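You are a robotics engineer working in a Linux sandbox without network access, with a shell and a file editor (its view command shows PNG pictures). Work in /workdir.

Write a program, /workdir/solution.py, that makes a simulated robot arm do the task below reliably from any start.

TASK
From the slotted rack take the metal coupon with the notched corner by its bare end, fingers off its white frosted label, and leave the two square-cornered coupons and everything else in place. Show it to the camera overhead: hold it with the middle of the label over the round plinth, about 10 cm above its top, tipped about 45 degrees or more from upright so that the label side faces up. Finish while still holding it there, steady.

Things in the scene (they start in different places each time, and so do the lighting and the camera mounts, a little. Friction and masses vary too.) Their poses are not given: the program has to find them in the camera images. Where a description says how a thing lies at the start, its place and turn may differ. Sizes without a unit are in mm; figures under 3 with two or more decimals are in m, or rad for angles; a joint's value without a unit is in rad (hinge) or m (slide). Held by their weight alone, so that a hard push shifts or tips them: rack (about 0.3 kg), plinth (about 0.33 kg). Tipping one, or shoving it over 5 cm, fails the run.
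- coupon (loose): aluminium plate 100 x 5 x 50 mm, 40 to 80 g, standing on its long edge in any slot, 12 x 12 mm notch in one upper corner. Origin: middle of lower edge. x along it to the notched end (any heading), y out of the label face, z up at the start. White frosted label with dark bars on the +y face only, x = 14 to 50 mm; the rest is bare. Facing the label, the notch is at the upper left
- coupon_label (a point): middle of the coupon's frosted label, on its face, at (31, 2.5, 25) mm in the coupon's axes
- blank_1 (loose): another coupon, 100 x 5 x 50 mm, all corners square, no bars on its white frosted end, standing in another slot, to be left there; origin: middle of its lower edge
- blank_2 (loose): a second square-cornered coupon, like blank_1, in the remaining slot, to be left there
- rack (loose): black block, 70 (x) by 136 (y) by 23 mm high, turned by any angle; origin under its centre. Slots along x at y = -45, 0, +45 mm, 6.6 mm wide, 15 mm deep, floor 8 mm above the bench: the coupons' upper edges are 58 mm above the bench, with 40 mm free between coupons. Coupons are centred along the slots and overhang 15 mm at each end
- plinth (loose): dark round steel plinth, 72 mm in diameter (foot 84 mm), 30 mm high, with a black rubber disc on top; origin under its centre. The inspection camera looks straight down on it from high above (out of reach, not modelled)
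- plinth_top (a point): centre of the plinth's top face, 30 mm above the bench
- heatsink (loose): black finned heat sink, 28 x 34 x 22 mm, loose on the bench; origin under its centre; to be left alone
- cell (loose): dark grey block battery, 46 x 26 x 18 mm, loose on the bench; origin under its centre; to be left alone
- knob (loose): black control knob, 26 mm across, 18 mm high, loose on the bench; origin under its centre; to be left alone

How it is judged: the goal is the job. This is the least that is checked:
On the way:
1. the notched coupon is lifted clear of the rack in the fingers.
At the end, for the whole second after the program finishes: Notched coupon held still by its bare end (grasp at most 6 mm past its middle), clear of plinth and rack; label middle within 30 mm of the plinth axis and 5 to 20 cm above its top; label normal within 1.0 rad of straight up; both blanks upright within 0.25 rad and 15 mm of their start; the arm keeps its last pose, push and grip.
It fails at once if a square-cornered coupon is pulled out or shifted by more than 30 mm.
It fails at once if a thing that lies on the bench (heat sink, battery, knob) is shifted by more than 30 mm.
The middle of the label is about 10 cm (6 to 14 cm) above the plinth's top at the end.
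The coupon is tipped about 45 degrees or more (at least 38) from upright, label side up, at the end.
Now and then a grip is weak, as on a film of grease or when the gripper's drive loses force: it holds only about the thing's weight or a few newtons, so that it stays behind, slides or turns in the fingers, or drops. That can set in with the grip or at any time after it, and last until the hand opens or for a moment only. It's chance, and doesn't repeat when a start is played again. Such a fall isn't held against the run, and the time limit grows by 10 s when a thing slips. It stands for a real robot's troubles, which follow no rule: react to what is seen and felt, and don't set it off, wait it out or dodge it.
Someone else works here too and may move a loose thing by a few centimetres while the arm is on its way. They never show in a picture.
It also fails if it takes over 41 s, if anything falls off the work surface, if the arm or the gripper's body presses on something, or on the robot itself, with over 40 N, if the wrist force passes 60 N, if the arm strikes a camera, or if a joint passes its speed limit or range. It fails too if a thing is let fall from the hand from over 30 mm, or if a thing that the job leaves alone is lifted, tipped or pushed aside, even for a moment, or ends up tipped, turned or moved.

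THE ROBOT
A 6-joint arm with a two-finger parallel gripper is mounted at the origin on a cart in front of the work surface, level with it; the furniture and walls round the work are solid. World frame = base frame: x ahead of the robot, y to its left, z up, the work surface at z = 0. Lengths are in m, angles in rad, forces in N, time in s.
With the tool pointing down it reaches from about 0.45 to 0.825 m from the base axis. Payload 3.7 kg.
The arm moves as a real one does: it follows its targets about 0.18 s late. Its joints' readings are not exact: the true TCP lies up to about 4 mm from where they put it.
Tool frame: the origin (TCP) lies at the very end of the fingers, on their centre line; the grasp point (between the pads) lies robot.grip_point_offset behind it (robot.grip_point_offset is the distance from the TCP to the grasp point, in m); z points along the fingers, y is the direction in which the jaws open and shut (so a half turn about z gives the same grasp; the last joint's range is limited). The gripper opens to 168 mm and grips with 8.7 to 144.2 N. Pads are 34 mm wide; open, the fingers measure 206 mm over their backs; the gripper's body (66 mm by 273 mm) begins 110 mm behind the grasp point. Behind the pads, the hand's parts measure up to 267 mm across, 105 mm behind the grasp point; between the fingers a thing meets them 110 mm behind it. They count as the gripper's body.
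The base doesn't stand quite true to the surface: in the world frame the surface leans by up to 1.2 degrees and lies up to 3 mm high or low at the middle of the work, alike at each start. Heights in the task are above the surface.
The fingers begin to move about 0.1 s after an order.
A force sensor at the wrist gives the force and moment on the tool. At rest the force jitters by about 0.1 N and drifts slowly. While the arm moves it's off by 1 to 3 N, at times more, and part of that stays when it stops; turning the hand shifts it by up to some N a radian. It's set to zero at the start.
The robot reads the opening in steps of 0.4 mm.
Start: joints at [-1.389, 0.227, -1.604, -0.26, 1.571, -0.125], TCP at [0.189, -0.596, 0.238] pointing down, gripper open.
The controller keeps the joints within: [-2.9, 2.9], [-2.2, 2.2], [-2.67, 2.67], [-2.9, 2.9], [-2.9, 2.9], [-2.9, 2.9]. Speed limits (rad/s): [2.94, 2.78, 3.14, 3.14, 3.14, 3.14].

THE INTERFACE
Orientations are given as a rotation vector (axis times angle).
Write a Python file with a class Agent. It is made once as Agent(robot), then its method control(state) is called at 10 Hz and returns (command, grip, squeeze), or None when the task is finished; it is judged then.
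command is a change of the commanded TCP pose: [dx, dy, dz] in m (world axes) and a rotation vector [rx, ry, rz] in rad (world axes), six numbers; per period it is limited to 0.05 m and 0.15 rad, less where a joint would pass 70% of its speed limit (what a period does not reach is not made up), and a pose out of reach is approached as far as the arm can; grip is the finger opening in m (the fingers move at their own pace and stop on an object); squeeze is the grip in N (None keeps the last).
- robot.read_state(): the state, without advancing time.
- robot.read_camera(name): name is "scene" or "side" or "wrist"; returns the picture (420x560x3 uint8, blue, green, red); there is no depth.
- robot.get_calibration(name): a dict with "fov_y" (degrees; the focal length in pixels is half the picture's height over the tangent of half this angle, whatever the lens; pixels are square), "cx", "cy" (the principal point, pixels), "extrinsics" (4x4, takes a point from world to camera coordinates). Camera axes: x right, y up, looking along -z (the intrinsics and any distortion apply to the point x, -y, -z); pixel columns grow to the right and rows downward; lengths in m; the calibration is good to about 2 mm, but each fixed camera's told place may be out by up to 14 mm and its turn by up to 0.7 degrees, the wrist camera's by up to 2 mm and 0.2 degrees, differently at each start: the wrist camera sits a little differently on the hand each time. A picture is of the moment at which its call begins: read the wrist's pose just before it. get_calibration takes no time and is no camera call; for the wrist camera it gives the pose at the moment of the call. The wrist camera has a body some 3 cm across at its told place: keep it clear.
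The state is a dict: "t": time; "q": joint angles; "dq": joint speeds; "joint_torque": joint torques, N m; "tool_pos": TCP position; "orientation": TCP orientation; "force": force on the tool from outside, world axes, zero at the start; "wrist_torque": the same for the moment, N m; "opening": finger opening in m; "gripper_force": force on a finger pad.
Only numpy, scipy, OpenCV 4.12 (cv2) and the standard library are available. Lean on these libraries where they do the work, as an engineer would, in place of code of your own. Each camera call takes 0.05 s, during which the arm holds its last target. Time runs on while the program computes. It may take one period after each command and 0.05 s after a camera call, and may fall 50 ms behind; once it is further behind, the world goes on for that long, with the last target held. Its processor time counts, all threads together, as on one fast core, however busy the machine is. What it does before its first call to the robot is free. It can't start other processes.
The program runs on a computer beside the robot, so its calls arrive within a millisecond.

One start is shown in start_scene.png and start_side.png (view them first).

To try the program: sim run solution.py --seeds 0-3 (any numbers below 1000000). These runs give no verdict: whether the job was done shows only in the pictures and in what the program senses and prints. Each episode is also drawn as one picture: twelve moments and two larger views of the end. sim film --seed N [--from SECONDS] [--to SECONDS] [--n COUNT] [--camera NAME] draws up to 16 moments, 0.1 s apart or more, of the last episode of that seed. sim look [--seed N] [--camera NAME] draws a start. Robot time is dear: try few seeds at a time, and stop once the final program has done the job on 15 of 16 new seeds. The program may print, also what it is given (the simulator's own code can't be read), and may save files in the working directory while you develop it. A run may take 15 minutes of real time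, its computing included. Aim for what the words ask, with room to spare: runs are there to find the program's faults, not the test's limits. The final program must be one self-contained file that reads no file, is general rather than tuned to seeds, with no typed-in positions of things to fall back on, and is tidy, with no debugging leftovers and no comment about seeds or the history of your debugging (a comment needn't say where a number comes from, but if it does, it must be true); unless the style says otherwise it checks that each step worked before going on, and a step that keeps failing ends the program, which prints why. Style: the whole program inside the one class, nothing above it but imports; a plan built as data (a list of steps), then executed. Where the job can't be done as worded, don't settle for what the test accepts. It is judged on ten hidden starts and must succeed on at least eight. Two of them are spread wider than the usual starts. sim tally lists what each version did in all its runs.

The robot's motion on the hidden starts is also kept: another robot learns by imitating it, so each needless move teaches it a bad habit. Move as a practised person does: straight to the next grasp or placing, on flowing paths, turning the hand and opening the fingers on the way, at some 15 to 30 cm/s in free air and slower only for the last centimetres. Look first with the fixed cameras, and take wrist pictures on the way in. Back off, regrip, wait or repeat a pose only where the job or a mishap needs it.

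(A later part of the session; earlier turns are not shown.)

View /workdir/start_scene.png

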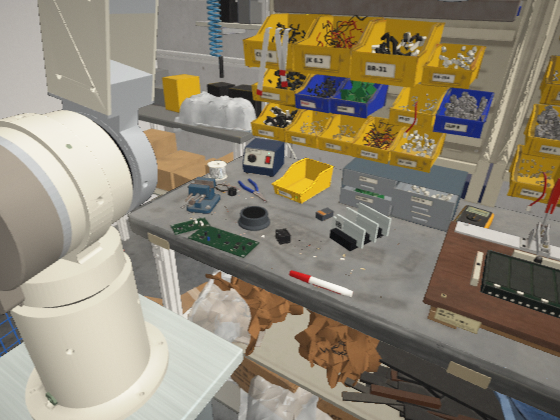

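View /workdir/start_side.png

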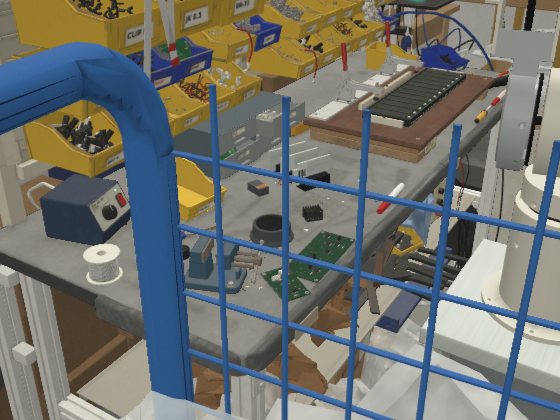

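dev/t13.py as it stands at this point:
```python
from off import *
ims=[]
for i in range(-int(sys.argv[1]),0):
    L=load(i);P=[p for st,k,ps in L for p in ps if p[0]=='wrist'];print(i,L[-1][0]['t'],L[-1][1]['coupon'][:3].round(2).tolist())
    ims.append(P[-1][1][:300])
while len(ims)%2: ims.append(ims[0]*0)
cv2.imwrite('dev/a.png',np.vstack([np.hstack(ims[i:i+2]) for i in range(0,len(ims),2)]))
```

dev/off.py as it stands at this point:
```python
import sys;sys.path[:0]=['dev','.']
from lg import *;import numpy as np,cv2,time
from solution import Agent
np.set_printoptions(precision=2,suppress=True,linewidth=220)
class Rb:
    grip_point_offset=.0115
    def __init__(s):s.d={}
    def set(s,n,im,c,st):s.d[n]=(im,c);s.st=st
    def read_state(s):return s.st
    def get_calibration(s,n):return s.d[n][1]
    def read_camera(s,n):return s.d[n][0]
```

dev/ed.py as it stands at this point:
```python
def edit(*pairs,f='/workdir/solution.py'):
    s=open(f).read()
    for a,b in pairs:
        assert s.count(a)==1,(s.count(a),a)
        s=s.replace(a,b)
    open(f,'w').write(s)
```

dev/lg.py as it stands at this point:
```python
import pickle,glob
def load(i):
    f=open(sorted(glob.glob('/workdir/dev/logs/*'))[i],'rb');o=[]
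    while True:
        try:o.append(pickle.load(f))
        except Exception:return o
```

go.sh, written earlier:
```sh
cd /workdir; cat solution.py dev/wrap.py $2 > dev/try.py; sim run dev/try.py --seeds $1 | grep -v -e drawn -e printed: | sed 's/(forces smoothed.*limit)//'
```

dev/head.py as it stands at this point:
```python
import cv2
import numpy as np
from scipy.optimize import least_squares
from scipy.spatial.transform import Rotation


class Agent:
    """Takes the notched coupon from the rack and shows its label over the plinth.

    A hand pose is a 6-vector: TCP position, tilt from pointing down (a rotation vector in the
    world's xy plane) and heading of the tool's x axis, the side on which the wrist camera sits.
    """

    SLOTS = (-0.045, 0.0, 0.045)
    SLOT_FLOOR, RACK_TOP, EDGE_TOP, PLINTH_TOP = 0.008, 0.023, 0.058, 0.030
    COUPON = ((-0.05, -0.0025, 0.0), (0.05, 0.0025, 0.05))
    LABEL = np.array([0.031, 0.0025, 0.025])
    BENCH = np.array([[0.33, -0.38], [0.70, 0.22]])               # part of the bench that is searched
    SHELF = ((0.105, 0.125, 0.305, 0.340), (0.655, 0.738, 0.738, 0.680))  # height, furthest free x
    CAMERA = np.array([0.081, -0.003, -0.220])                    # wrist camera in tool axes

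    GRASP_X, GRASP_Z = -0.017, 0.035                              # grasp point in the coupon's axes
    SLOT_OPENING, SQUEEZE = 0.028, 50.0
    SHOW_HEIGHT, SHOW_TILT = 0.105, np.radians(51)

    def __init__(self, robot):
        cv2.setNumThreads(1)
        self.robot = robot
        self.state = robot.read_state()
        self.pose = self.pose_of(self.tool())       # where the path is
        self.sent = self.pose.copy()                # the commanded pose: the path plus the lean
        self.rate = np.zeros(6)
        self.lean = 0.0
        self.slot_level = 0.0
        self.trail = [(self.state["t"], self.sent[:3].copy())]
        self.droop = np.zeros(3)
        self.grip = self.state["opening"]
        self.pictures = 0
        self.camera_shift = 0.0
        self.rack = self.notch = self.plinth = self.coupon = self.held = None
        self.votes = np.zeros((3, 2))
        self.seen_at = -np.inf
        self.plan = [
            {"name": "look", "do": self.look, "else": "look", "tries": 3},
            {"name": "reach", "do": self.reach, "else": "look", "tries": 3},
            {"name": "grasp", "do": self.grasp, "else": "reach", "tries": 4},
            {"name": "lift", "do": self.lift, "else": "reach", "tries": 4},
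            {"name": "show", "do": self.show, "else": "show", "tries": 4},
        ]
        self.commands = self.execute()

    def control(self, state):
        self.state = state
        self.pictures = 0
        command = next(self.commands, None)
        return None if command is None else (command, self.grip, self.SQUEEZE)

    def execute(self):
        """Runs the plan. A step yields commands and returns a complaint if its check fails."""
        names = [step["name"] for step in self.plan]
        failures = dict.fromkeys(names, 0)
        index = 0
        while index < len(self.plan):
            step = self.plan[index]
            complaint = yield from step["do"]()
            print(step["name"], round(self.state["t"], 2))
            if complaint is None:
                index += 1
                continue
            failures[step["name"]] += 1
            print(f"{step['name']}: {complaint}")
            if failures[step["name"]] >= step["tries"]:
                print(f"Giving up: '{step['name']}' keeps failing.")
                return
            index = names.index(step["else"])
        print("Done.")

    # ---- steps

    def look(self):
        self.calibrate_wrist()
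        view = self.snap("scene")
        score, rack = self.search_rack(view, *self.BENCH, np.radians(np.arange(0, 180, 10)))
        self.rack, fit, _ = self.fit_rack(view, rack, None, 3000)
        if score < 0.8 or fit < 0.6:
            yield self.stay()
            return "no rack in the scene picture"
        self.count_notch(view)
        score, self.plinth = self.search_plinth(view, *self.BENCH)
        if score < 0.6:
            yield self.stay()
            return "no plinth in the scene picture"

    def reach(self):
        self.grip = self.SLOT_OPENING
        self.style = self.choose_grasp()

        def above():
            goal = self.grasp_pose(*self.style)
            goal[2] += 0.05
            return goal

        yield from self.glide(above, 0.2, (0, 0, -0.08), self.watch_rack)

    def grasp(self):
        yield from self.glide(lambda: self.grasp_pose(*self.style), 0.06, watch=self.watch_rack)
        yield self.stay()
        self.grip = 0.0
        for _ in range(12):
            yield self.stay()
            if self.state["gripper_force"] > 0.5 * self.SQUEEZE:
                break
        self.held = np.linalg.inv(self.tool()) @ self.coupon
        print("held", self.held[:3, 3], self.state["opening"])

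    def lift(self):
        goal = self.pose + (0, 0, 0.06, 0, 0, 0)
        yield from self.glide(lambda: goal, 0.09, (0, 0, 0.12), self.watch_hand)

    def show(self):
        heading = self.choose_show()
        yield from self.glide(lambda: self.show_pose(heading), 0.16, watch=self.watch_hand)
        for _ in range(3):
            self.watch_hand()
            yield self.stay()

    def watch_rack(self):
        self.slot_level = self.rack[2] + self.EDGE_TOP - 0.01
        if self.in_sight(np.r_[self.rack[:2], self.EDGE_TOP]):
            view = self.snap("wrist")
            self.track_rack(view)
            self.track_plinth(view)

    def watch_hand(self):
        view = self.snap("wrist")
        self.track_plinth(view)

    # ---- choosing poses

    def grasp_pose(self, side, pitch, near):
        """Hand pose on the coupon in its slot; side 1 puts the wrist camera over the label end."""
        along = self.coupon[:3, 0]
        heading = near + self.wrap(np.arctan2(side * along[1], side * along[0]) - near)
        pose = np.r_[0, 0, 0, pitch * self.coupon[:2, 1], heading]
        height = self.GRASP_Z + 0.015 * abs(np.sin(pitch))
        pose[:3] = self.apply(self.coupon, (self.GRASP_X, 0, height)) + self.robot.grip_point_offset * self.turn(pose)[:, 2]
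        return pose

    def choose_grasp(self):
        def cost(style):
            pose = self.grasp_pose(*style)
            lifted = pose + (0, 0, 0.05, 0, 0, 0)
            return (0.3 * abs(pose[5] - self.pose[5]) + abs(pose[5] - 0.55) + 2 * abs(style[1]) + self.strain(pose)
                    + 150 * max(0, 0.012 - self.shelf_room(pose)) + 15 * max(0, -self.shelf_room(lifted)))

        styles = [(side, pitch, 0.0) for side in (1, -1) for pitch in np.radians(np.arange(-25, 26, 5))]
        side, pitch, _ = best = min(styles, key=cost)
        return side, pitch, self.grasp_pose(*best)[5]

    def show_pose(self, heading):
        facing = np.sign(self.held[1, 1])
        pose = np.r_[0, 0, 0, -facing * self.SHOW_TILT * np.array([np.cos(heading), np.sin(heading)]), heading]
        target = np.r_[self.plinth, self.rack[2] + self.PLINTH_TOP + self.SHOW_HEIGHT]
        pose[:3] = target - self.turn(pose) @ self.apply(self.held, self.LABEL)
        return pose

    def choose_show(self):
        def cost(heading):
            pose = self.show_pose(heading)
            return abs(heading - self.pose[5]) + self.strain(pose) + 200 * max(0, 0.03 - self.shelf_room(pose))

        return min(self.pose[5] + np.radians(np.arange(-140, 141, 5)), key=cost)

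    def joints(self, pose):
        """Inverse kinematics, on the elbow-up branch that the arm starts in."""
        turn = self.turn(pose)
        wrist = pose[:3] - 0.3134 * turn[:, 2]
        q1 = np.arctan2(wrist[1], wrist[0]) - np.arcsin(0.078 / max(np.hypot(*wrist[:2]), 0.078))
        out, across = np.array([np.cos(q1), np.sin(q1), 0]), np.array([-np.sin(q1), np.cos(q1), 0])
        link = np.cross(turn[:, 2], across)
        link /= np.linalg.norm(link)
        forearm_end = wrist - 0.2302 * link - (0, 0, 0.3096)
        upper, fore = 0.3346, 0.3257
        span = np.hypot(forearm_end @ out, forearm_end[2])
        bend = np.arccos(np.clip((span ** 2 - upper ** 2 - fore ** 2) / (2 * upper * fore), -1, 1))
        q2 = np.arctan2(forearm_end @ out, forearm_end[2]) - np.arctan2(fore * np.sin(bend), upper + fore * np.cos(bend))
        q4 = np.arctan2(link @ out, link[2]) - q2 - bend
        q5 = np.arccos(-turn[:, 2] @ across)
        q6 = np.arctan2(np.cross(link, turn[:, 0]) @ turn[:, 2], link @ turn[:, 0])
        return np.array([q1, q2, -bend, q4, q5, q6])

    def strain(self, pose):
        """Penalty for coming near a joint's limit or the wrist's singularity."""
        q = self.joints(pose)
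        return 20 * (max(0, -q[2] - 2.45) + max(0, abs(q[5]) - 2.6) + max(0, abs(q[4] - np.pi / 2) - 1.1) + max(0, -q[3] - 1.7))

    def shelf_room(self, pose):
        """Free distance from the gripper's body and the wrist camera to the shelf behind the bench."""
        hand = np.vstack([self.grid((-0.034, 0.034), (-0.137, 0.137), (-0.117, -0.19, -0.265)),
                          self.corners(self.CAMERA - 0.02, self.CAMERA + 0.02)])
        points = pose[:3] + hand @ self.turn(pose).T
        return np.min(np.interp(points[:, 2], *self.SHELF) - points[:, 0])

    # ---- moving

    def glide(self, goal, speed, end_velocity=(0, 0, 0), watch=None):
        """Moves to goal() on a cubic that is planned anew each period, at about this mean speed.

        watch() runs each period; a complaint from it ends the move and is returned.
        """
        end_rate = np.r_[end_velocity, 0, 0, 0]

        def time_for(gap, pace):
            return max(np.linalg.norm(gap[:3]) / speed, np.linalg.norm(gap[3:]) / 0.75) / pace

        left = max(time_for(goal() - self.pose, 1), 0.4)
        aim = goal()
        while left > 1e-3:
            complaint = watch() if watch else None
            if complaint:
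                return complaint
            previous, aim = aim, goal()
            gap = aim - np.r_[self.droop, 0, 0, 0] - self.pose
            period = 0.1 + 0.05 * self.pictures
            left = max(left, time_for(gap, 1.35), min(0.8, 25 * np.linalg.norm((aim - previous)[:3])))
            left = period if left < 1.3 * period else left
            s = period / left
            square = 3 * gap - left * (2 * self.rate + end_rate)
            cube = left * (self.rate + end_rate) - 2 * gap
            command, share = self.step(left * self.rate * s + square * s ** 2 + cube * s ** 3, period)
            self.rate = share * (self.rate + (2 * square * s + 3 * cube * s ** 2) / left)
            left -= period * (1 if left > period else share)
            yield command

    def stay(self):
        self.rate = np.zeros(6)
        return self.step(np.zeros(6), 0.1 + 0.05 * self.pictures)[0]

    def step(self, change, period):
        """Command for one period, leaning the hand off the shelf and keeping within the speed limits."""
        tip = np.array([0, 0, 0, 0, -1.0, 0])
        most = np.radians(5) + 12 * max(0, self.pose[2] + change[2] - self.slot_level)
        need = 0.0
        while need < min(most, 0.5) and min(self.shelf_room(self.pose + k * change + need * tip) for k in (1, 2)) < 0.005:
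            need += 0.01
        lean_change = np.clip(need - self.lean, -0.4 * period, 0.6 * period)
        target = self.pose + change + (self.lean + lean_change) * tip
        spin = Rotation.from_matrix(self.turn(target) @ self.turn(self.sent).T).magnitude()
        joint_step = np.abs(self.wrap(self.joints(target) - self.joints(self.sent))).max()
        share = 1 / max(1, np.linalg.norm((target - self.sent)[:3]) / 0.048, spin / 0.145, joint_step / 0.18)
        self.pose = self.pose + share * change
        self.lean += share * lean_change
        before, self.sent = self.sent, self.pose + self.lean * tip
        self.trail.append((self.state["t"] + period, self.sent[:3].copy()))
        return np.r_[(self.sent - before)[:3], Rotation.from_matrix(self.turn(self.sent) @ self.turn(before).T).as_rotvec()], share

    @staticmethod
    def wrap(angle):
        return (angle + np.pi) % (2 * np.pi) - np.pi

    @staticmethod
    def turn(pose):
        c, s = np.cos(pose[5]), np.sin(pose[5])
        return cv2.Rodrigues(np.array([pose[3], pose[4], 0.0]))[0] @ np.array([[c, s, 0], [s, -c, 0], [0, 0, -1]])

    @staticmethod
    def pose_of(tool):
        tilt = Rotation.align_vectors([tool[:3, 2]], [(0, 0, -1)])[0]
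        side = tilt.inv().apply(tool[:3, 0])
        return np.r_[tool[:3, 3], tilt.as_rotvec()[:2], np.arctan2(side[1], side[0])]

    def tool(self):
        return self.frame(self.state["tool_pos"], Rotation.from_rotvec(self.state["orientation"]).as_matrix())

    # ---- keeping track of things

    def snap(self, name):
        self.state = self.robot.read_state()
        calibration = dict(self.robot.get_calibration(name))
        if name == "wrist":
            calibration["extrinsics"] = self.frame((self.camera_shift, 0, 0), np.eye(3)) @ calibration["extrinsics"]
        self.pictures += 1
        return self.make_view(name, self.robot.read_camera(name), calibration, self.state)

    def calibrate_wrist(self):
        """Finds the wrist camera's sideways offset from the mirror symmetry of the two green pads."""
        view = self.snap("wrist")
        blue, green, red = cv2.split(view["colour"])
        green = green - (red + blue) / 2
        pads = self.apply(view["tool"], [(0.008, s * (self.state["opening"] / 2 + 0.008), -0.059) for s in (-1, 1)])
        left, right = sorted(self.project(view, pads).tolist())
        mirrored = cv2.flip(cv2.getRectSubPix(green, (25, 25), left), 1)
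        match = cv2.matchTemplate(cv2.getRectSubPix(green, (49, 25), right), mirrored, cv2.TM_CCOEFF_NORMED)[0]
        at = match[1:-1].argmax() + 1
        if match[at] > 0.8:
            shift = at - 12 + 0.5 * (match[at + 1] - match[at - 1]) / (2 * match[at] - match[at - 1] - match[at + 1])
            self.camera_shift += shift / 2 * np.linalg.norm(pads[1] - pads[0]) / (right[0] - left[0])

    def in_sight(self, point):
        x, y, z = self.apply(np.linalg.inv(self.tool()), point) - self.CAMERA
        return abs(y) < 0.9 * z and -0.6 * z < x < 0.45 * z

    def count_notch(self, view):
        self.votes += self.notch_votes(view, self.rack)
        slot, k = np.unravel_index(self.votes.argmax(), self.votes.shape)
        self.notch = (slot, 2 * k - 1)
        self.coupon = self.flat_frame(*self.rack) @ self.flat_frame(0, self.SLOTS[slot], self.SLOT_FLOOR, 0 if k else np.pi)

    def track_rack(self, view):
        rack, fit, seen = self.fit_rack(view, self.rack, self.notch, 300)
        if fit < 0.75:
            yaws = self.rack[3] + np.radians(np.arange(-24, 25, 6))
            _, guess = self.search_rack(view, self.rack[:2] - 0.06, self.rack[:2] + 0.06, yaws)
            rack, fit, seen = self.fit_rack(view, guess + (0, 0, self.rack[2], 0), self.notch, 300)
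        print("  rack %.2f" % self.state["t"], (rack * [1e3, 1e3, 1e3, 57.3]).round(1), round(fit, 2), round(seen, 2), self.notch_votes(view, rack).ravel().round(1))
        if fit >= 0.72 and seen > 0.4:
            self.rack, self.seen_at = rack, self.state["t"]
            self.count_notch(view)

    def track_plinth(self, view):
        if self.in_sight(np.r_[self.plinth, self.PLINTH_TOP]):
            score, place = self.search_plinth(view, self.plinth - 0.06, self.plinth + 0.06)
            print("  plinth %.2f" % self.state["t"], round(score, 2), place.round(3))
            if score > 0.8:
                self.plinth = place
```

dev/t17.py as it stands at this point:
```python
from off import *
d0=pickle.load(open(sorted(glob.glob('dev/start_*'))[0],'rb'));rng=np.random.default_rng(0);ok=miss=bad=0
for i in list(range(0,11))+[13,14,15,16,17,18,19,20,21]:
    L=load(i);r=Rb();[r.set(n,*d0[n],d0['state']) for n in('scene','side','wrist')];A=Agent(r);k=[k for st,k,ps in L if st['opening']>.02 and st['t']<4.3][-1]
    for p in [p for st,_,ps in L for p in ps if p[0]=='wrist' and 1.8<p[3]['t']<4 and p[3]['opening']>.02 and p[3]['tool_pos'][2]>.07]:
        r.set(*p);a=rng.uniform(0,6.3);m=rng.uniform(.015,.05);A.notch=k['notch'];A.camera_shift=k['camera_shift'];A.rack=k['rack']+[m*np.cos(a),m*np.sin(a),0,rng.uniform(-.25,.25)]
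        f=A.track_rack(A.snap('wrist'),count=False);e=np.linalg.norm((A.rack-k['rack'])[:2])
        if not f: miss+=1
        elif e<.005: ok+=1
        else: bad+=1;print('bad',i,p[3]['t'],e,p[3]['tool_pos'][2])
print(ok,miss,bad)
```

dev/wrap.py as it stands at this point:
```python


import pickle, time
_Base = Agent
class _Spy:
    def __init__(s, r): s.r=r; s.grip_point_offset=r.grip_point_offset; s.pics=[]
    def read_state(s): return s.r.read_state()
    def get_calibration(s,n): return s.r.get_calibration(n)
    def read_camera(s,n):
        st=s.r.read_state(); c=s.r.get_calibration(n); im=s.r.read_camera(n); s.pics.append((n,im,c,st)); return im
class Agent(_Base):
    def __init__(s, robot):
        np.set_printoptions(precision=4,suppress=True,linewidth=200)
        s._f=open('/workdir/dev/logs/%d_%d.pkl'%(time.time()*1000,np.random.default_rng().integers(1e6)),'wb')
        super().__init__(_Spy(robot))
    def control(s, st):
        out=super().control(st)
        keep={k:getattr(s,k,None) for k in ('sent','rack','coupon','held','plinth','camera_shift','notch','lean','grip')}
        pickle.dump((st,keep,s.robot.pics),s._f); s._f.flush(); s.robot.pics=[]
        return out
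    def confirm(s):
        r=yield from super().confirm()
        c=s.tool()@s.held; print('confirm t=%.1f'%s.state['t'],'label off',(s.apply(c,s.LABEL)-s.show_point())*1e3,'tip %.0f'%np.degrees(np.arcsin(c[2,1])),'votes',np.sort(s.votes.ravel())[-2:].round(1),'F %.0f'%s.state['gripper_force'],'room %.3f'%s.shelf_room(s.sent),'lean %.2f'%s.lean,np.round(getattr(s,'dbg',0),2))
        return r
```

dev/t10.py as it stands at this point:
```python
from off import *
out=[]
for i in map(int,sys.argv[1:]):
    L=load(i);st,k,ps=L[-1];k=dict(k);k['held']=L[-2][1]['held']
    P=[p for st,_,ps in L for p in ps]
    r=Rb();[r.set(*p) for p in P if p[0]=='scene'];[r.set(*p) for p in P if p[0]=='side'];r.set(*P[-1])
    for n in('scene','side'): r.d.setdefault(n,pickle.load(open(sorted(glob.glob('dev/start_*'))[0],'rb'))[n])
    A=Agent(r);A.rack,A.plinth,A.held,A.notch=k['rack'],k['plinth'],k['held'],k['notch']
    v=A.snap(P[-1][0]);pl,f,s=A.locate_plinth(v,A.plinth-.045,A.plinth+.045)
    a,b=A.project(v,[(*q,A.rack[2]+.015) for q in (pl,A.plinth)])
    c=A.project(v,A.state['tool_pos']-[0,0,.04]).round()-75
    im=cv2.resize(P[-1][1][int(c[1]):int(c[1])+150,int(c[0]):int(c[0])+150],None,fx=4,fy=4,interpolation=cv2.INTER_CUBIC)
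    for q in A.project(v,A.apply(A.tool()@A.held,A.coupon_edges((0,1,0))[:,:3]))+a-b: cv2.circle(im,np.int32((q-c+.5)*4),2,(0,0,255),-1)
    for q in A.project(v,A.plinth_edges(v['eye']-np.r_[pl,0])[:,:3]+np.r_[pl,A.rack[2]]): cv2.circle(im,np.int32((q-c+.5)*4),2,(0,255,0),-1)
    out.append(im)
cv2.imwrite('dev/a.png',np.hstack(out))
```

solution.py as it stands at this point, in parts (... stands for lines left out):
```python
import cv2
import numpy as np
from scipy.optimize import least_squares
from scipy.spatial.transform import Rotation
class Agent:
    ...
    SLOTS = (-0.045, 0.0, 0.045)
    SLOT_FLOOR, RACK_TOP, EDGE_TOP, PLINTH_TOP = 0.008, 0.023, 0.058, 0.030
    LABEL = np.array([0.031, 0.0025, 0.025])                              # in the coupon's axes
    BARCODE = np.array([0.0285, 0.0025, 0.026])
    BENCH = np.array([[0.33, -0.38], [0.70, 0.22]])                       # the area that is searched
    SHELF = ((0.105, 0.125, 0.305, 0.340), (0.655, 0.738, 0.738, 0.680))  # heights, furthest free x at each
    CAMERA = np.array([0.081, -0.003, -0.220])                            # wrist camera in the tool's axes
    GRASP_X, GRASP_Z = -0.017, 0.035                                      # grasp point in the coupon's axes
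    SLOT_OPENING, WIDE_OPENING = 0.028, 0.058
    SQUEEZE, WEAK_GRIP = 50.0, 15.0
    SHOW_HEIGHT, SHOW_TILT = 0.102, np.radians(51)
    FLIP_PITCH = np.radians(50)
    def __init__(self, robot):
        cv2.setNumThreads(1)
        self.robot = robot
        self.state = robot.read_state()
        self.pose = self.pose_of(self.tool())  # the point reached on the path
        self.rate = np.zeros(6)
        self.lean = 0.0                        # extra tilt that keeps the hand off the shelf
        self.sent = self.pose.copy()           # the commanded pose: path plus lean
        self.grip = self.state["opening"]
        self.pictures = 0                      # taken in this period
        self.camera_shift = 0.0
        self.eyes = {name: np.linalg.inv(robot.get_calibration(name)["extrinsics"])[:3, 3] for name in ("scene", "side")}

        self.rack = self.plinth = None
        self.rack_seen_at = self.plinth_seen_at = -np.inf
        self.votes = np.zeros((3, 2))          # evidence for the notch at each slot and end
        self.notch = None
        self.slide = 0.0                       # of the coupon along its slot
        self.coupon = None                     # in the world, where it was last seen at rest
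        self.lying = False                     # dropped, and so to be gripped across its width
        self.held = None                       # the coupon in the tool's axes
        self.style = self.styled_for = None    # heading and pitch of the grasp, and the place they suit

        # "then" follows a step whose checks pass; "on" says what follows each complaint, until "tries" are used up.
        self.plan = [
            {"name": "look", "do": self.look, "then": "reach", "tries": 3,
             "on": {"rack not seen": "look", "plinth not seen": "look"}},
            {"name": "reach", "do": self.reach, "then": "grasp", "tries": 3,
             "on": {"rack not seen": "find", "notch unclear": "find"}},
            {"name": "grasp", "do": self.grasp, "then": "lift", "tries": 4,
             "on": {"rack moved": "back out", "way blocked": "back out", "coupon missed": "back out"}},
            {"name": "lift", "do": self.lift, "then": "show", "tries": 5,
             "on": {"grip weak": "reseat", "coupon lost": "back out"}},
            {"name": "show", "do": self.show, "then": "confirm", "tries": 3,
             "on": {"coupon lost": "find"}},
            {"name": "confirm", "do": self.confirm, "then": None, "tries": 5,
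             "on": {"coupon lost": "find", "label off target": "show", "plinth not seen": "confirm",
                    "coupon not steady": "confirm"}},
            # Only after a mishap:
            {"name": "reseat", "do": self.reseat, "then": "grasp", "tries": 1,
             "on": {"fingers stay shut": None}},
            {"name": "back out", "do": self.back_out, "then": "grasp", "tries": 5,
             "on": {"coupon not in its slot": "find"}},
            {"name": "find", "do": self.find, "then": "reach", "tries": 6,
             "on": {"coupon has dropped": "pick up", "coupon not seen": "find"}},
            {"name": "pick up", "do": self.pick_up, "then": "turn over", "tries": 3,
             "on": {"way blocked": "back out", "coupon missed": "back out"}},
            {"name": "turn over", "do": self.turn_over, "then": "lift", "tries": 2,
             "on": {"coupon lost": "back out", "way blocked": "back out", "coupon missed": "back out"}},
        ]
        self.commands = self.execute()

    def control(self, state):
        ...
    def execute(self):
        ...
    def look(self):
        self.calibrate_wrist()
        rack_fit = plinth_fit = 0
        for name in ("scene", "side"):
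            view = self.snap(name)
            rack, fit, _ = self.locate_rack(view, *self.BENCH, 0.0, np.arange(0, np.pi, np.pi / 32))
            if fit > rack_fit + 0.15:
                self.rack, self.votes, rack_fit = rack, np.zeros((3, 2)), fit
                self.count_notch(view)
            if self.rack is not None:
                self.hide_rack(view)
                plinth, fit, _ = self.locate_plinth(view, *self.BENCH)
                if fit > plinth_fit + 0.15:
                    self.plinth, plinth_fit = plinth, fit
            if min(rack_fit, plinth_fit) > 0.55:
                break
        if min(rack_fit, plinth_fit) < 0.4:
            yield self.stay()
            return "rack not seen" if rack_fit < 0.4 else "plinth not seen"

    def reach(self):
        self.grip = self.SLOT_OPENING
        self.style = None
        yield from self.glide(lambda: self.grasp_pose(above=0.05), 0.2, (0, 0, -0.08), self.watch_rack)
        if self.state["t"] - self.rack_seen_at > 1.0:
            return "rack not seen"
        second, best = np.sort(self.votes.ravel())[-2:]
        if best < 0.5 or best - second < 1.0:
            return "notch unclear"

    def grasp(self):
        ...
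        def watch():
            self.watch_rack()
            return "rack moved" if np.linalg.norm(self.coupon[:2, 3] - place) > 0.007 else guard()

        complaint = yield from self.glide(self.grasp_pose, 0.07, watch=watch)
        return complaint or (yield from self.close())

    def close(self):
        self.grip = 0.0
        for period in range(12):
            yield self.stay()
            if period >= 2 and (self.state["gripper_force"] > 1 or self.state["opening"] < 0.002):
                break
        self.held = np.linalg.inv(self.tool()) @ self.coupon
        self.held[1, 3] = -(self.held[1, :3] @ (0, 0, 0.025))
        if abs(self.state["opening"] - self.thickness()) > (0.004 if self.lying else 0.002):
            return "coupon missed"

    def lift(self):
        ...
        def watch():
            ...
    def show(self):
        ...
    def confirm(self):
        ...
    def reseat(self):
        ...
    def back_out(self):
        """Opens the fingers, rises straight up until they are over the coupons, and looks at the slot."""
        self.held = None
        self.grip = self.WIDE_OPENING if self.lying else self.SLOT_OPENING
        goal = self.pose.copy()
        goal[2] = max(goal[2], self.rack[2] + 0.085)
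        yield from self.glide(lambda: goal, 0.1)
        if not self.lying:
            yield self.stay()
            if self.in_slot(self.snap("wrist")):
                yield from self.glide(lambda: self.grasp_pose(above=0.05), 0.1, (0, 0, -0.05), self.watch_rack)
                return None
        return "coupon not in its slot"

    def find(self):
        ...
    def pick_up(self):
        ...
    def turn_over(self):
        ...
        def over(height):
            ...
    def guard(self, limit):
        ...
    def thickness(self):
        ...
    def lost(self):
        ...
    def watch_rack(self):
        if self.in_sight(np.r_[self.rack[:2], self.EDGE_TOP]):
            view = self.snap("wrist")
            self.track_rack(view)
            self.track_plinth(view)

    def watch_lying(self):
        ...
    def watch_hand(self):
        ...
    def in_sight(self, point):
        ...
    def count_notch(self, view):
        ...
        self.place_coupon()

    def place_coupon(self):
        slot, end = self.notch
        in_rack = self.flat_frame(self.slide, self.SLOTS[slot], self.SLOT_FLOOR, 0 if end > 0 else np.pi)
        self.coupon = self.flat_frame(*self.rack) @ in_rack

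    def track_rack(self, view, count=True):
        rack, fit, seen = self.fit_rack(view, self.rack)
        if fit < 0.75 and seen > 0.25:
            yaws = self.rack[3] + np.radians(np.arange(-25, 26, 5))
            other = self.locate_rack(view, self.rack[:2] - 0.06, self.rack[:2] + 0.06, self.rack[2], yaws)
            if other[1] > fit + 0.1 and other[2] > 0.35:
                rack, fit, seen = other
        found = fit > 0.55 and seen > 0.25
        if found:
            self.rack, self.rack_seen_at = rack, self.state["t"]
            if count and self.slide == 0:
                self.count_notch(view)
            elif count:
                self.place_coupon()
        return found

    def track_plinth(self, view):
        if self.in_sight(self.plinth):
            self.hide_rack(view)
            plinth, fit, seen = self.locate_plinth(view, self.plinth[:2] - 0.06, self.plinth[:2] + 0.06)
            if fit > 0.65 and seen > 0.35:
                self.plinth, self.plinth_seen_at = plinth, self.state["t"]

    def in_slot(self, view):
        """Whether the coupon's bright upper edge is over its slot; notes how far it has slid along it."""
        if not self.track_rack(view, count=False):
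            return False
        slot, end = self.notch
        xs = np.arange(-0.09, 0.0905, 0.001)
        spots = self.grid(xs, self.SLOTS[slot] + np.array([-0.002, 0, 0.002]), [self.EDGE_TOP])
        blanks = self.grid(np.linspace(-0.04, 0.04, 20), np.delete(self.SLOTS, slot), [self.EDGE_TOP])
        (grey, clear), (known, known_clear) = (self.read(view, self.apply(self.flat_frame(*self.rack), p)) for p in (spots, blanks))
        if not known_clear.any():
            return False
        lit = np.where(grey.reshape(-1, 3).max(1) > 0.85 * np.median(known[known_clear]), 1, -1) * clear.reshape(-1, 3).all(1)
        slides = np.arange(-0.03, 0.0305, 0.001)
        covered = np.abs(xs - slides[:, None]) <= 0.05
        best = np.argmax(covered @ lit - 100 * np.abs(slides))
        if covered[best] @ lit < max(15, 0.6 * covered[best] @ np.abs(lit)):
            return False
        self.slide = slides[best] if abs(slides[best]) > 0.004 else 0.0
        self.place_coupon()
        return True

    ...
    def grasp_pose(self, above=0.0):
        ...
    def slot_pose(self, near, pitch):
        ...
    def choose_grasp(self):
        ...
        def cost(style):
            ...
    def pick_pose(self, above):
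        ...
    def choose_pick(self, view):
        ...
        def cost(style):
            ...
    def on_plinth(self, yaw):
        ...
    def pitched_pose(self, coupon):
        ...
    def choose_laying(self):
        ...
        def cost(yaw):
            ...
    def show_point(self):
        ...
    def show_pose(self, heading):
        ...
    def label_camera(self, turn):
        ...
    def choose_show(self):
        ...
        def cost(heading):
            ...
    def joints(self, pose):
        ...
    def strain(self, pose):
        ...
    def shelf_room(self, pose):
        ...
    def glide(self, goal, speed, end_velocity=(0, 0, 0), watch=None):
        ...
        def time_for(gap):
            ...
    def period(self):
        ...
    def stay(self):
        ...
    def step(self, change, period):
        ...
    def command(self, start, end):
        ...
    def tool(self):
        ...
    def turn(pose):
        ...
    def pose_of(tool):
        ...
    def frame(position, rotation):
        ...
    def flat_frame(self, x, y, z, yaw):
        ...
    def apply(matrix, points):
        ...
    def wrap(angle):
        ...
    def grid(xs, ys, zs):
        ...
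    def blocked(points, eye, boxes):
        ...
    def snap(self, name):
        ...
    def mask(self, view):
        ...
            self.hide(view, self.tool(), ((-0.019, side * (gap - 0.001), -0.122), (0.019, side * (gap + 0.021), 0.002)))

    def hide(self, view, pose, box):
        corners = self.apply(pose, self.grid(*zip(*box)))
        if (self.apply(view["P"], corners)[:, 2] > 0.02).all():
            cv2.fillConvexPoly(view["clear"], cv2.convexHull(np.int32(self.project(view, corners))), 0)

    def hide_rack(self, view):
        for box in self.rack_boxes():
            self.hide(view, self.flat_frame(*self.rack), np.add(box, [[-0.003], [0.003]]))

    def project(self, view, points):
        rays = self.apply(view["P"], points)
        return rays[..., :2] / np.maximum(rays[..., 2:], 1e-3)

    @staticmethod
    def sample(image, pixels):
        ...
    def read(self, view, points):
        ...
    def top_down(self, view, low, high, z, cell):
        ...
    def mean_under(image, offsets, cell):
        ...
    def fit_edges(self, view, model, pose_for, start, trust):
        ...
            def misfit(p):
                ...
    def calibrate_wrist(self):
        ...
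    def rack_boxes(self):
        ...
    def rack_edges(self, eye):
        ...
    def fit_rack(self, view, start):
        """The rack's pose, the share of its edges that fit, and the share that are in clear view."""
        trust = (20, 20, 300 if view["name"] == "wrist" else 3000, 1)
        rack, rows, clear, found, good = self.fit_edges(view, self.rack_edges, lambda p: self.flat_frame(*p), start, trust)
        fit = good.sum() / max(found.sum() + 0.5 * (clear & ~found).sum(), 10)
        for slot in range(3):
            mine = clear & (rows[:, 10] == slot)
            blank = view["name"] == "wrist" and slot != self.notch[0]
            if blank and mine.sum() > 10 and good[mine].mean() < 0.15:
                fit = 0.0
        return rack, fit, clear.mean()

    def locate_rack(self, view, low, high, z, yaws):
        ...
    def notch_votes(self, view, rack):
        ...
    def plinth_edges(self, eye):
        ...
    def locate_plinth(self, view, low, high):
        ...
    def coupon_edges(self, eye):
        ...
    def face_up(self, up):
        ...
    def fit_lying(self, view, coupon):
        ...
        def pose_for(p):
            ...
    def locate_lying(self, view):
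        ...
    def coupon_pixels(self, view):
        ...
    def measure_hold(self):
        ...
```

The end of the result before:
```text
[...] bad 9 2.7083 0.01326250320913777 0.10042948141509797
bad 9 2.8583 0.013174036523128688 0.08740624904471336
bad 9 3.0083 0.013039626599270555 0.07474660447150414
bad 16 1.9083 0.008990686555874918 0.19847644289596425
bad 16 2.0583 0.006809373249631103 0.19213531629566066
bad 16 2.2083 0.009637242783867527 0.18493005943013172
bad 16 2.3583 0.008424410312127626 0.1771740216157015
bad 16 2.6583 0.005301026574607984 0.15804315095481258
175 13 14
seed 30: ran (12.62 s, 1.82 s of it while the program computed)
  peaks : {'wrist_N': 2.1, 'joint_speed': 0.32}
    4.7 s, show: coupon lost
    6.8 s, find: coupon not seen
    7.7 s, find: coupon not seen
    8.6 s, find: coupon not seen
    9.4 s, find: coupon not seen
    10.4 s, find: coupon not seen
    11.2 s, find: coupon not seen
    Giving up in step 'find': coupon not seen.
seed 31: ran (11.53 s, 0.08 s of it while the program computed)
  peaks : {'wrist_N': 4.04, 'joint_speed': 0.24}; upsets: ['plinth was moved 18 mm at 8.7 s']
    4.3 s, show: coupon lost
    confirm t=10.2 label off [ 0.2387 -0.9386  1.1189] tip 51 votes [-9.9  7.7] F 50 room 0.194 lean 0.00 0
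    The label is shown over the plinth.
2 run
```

```bash
cd /workdir; python3 dev/t13.py 2; cat > dev/t18.py <<'E'
from off import *
d0=pickle.load(open(sorted(glob.glob('dev/start_*'))[0],'rb'))
for i in(-2,-1):
  L=load(i);r=Rb();[r.set(n,*d0[n],d0['state']) for n in('scene','side','wrist')];A=Agent(r)
  if L[-1][1]['held'] is not None: continue
  k=L[-1][1];W=[p for st,_,ps in L for p in ps if p[0]=='wrist' and p[3]['t']>3];A.notch=k['notch'];A.camera_shift=k['camera_shift'];A.rack=k['rack']
  for p in W[-3:]:
    r.set(*p);v=A.snap('wrist');print(A.fit_rack(v,A.rack),A.in_slot(v),k['notch'])
  cv2.imwrite('dev/a.png',np.vstack([np.hstack([p[1][:300] for p in W[a:a+3]]) for a in (2,5,8)]+[np.hstack([p[1][:300] for p in W[-4:-1]])]))
E
python3 dev/t18.py
```

View /workdir/dev/a.png

```text
-2 10.1333 [[1.0, 0.04, 0.0, 0.58], [-0.04, 1.0, 0.0, -0.35], [0.0, 0.0, 1.0, 0.0]]
-1 11.1 [[0.61, -0.79, 0.0, 0.55], [0.79, 0.61, 0.0, -0.15], [0.0, 0.0, 1.0, -0.0]]
(array([ 0.55, -0.15, -0.01,  0.92]), np.float64(0.9495798319327731), np.float64(1.0)) True (np.int64(1), np.int64(1))
(array([ 0.55, -0.15, -0.01,  0.92]), np.float64(0.9495798319327731), np.float64(1.0)) True (np.int64(1), np.int64(1))
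(array([ 0.55, -0.15, -0.01,  0.92]), np.float64(0.9327731092436975), np.float64(1.0)) True (np.int64(1), np.int64(1))
```

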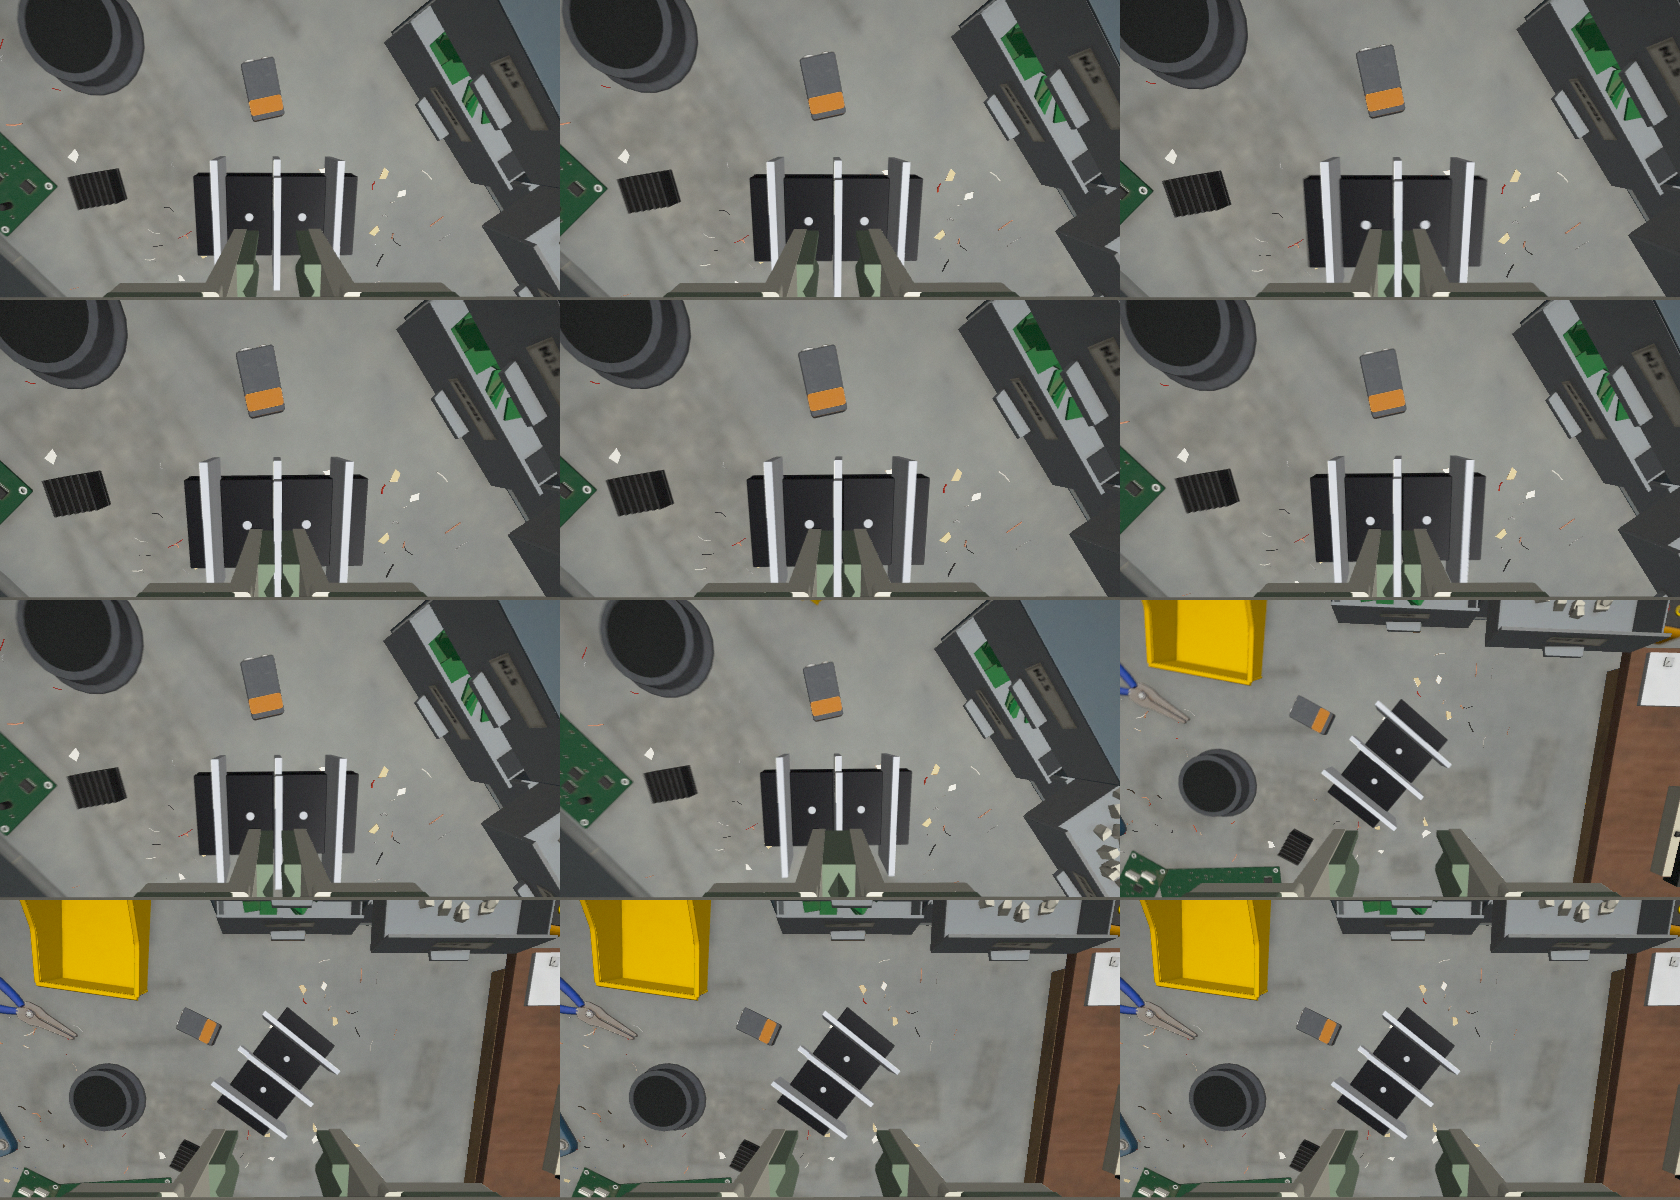

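```bash
cd /workdir; python3 - <<'E'
import sys;sys.path.insert(0,'dev')
from ed import edit
edit(('''    def hide_rack(self, view):
        for box in self.rack_boxes():
            self.hide(view, self.flat_frame(*self.rack), np.add(box, [[-0.003], [0.003]]))
''','''    def without_rack(self, view):
        view = dict(view, clear=view["clear"].copy())
        for box in self.rack_boxes():
            self.hide(view, self.flat_frame(*self.rack), np.add(box, [[-0.003], [0.003]]))
        return view
'''),
('''                self.hide_rack(view)
                plinth, fit, _ = self.locate_plinth(view, ''','''                plinth, fit, _ = self.locate_plinth(self.without_rack(view), '''),
('''            self.hide_rack(view)
            plinth, fit, seen = self.locate_plinth(view, ''','''            plinth, fit, seen = self.locate_plinth(self.without_rack(view), '''),
('        self.hide_rack(view)\n','        view = self.without_rack(view)\n'),
('''        for slot in range(3):
            mine = clear & (rows[:, 10] == slot)
            blank = view["name"] == "wrist" and slot != self.notch[0]
            if blank and mine.sum()''','''        for slot in range(3):  # A fit that is out by one slot matches most edges, but leaves a coupon unexplained.
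            mine = clear & (rows[:, 10] == slot)
            filled = view["name"] == "wrist" and not (self.touched and slot == self.notch[0])
            if filled and mine.sum()'''),
('''        self.slide = 0.0 ''','''        self.touched = False                   # from then on the coupon may have left its place
        self.slide = 0.0 '''),
('''    def close(self):
        self.grip = 0.0
''','''    def close(self):
        self.grip, self.touched = 0.0, True
'''),
('''    def track_rack(self, view, count=True):
''','''    def track_rack(self, view):
'''),
('''            if count and self.slide == 0:
                self.count_notch(view)
            elif count:
                self.place_coupon()
''','''            if not self.touched:
                self.count_notch(view)
'''),
('''            self.track_rack(view)
            self.track_plinth(view)
''','''            self.track_rack(view)
            self.place_coupon()
            self.track_plinth(view)
'''),
('self.track_rack(view, count=False)','self.track_rack(view)'),
('''"tries": 3,
             "on": {"coupon lost": "find"}},''','''"tries": 3,
             "on": {"coupon lost": "back out"}},'''),
('self.grasp_pose(above=0.05), 0.1, (0, 0, -0.05)','self.grasp_pose(above=0.05), 0.15, (0, 0, -0.05)'),
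('''        if self.state["t"] - self.rack_seen_at > 1.0:
            return "rack not seen"
        second''','''        if self.state["t"] - self.rack_seen_at > 1.0:
            return "rack not seen"
        second'''))
E
sed -i 's/,count=False//' dev/t17.py; python3 dev/t17.py | grep -v -e 'bad 9' -e 'bad 16'; sed -i 's/s.nn==4/s.nn==3/' dev/stay.py; sed -i "s/,np.round(getattr(s,'dbg',0),2))/)/" dev/wrap.py;  sh dev/go.sh 30,32 dev/stay.py
```

```text
bad 4 1.8167 0.011342582426312265 0.19122597487279158
bad 4 2.1167 0.029870866648122184 0.17257146082391467
176 13 13
seed 30: ran (7.62 s, 0.07 s of it while the program computed)
  peaks : {'wrist_N': 2.55, 'joint_speed': 0.42}
    confirm t=6.3 label off [-1.8421  2.9383  0.0131] tip 51 votes [-3.2  4.1] F 14 room 0.051 lean 0.00
    The label is shown over the plinth.
seed 32: ran (8.33 s, 0.13 s of it while the program computed)
  peaks : {'wrist_N': 2.86, 'joint_speed': 0.33}
    confirm t=6.4 label off [ 7.3236  8.9088 -7.8215] tip 51 votes [-8.1  5.5] F 50 room 0.195 lean 0.00
    6.4 s, confirm: label off target
    confirm t=7.0 label off [0.418  0.0626 0.6325] tip 51 votes [-8.1  5.5] F 50 room 0.203 lean 0.00
    The label is shown over the plinth.
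2 run
```

```bash
cd /workdir; python3 dev/t10.py -2 -1 2>&1 | tail -3; sed -i 's/A.locate_plinth(v,A.plinth-.045,A.plinth+.045)/A.locate_plinth(v,A.plinth[:2]-.045,A.plinth[:2]+.045)/; s/\[(\*q,A.rack\[2\]+.015) for q in (pl,A.plinth)\]/[pl,A.plinth]/; s/np.r_\[pl,0\]/pl/; s/np.r_\[pl,A.rack\[2\]\]/pl/' dev/t10.py; python3 dev/t10.py -2 -1; python3 -c "
import sys;sys.path.insert(0,'dev')
from lg import *
for i in (-2,-1): print(' '.join('%.1f:%.1f/%.0f'%(st['t'],st['opening']*1e3,st['gripper_force']) for st,k,p in load(i) if st['t']>3.3))"
```

View /workdir/dev/a.png

```text
>  - Can't parse 'dsize'. Expected sequence length 2, got 3
>  - Can't parse 'dsize'. Expected sequence length 2, got 3

3.4:28.0/0 3.5:28.0/0 3.7:28.0/0 3.8:28.0/0 3.9:18.3/0 4.0:4.9/51 4.1:4.9/50 4.3:6.4/0 4.4:6.4/0 4.6:4.9/50 4.7:4.9/50 4.9:4.9/50 5.0:4.9/50 5.2:4.9/50 5.3:4.9/50 5.5:4.9/50 5.6:4.9/50 5.8:4.9/14 5.9:4.9/14 6.1:4.9/14 6.2:4.9/14
3.3:28.0/0 3.5:28.0/0 3.6:28.0/0 3.8:28.0/0 3.9:28.0/0 4.0:18.3/0 4.1:4.9/50 4.2:4.9/50 4.4:6.4/0 4.5:6.4/0 4.7:4.9/50 4.8:4.9/50 5.0:4.9/50 5.1:4.9/50 5.3:4.9/50 5.4:4.9/50 5.6:4.9/50 5.7:4.9/50 5.9:4.9/50 6.0:4.9/50 6.2:4.9/50 6.3:4.9/50 6.6:4.9/50 6.8:4.9/50 6.9:4.9/50
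```

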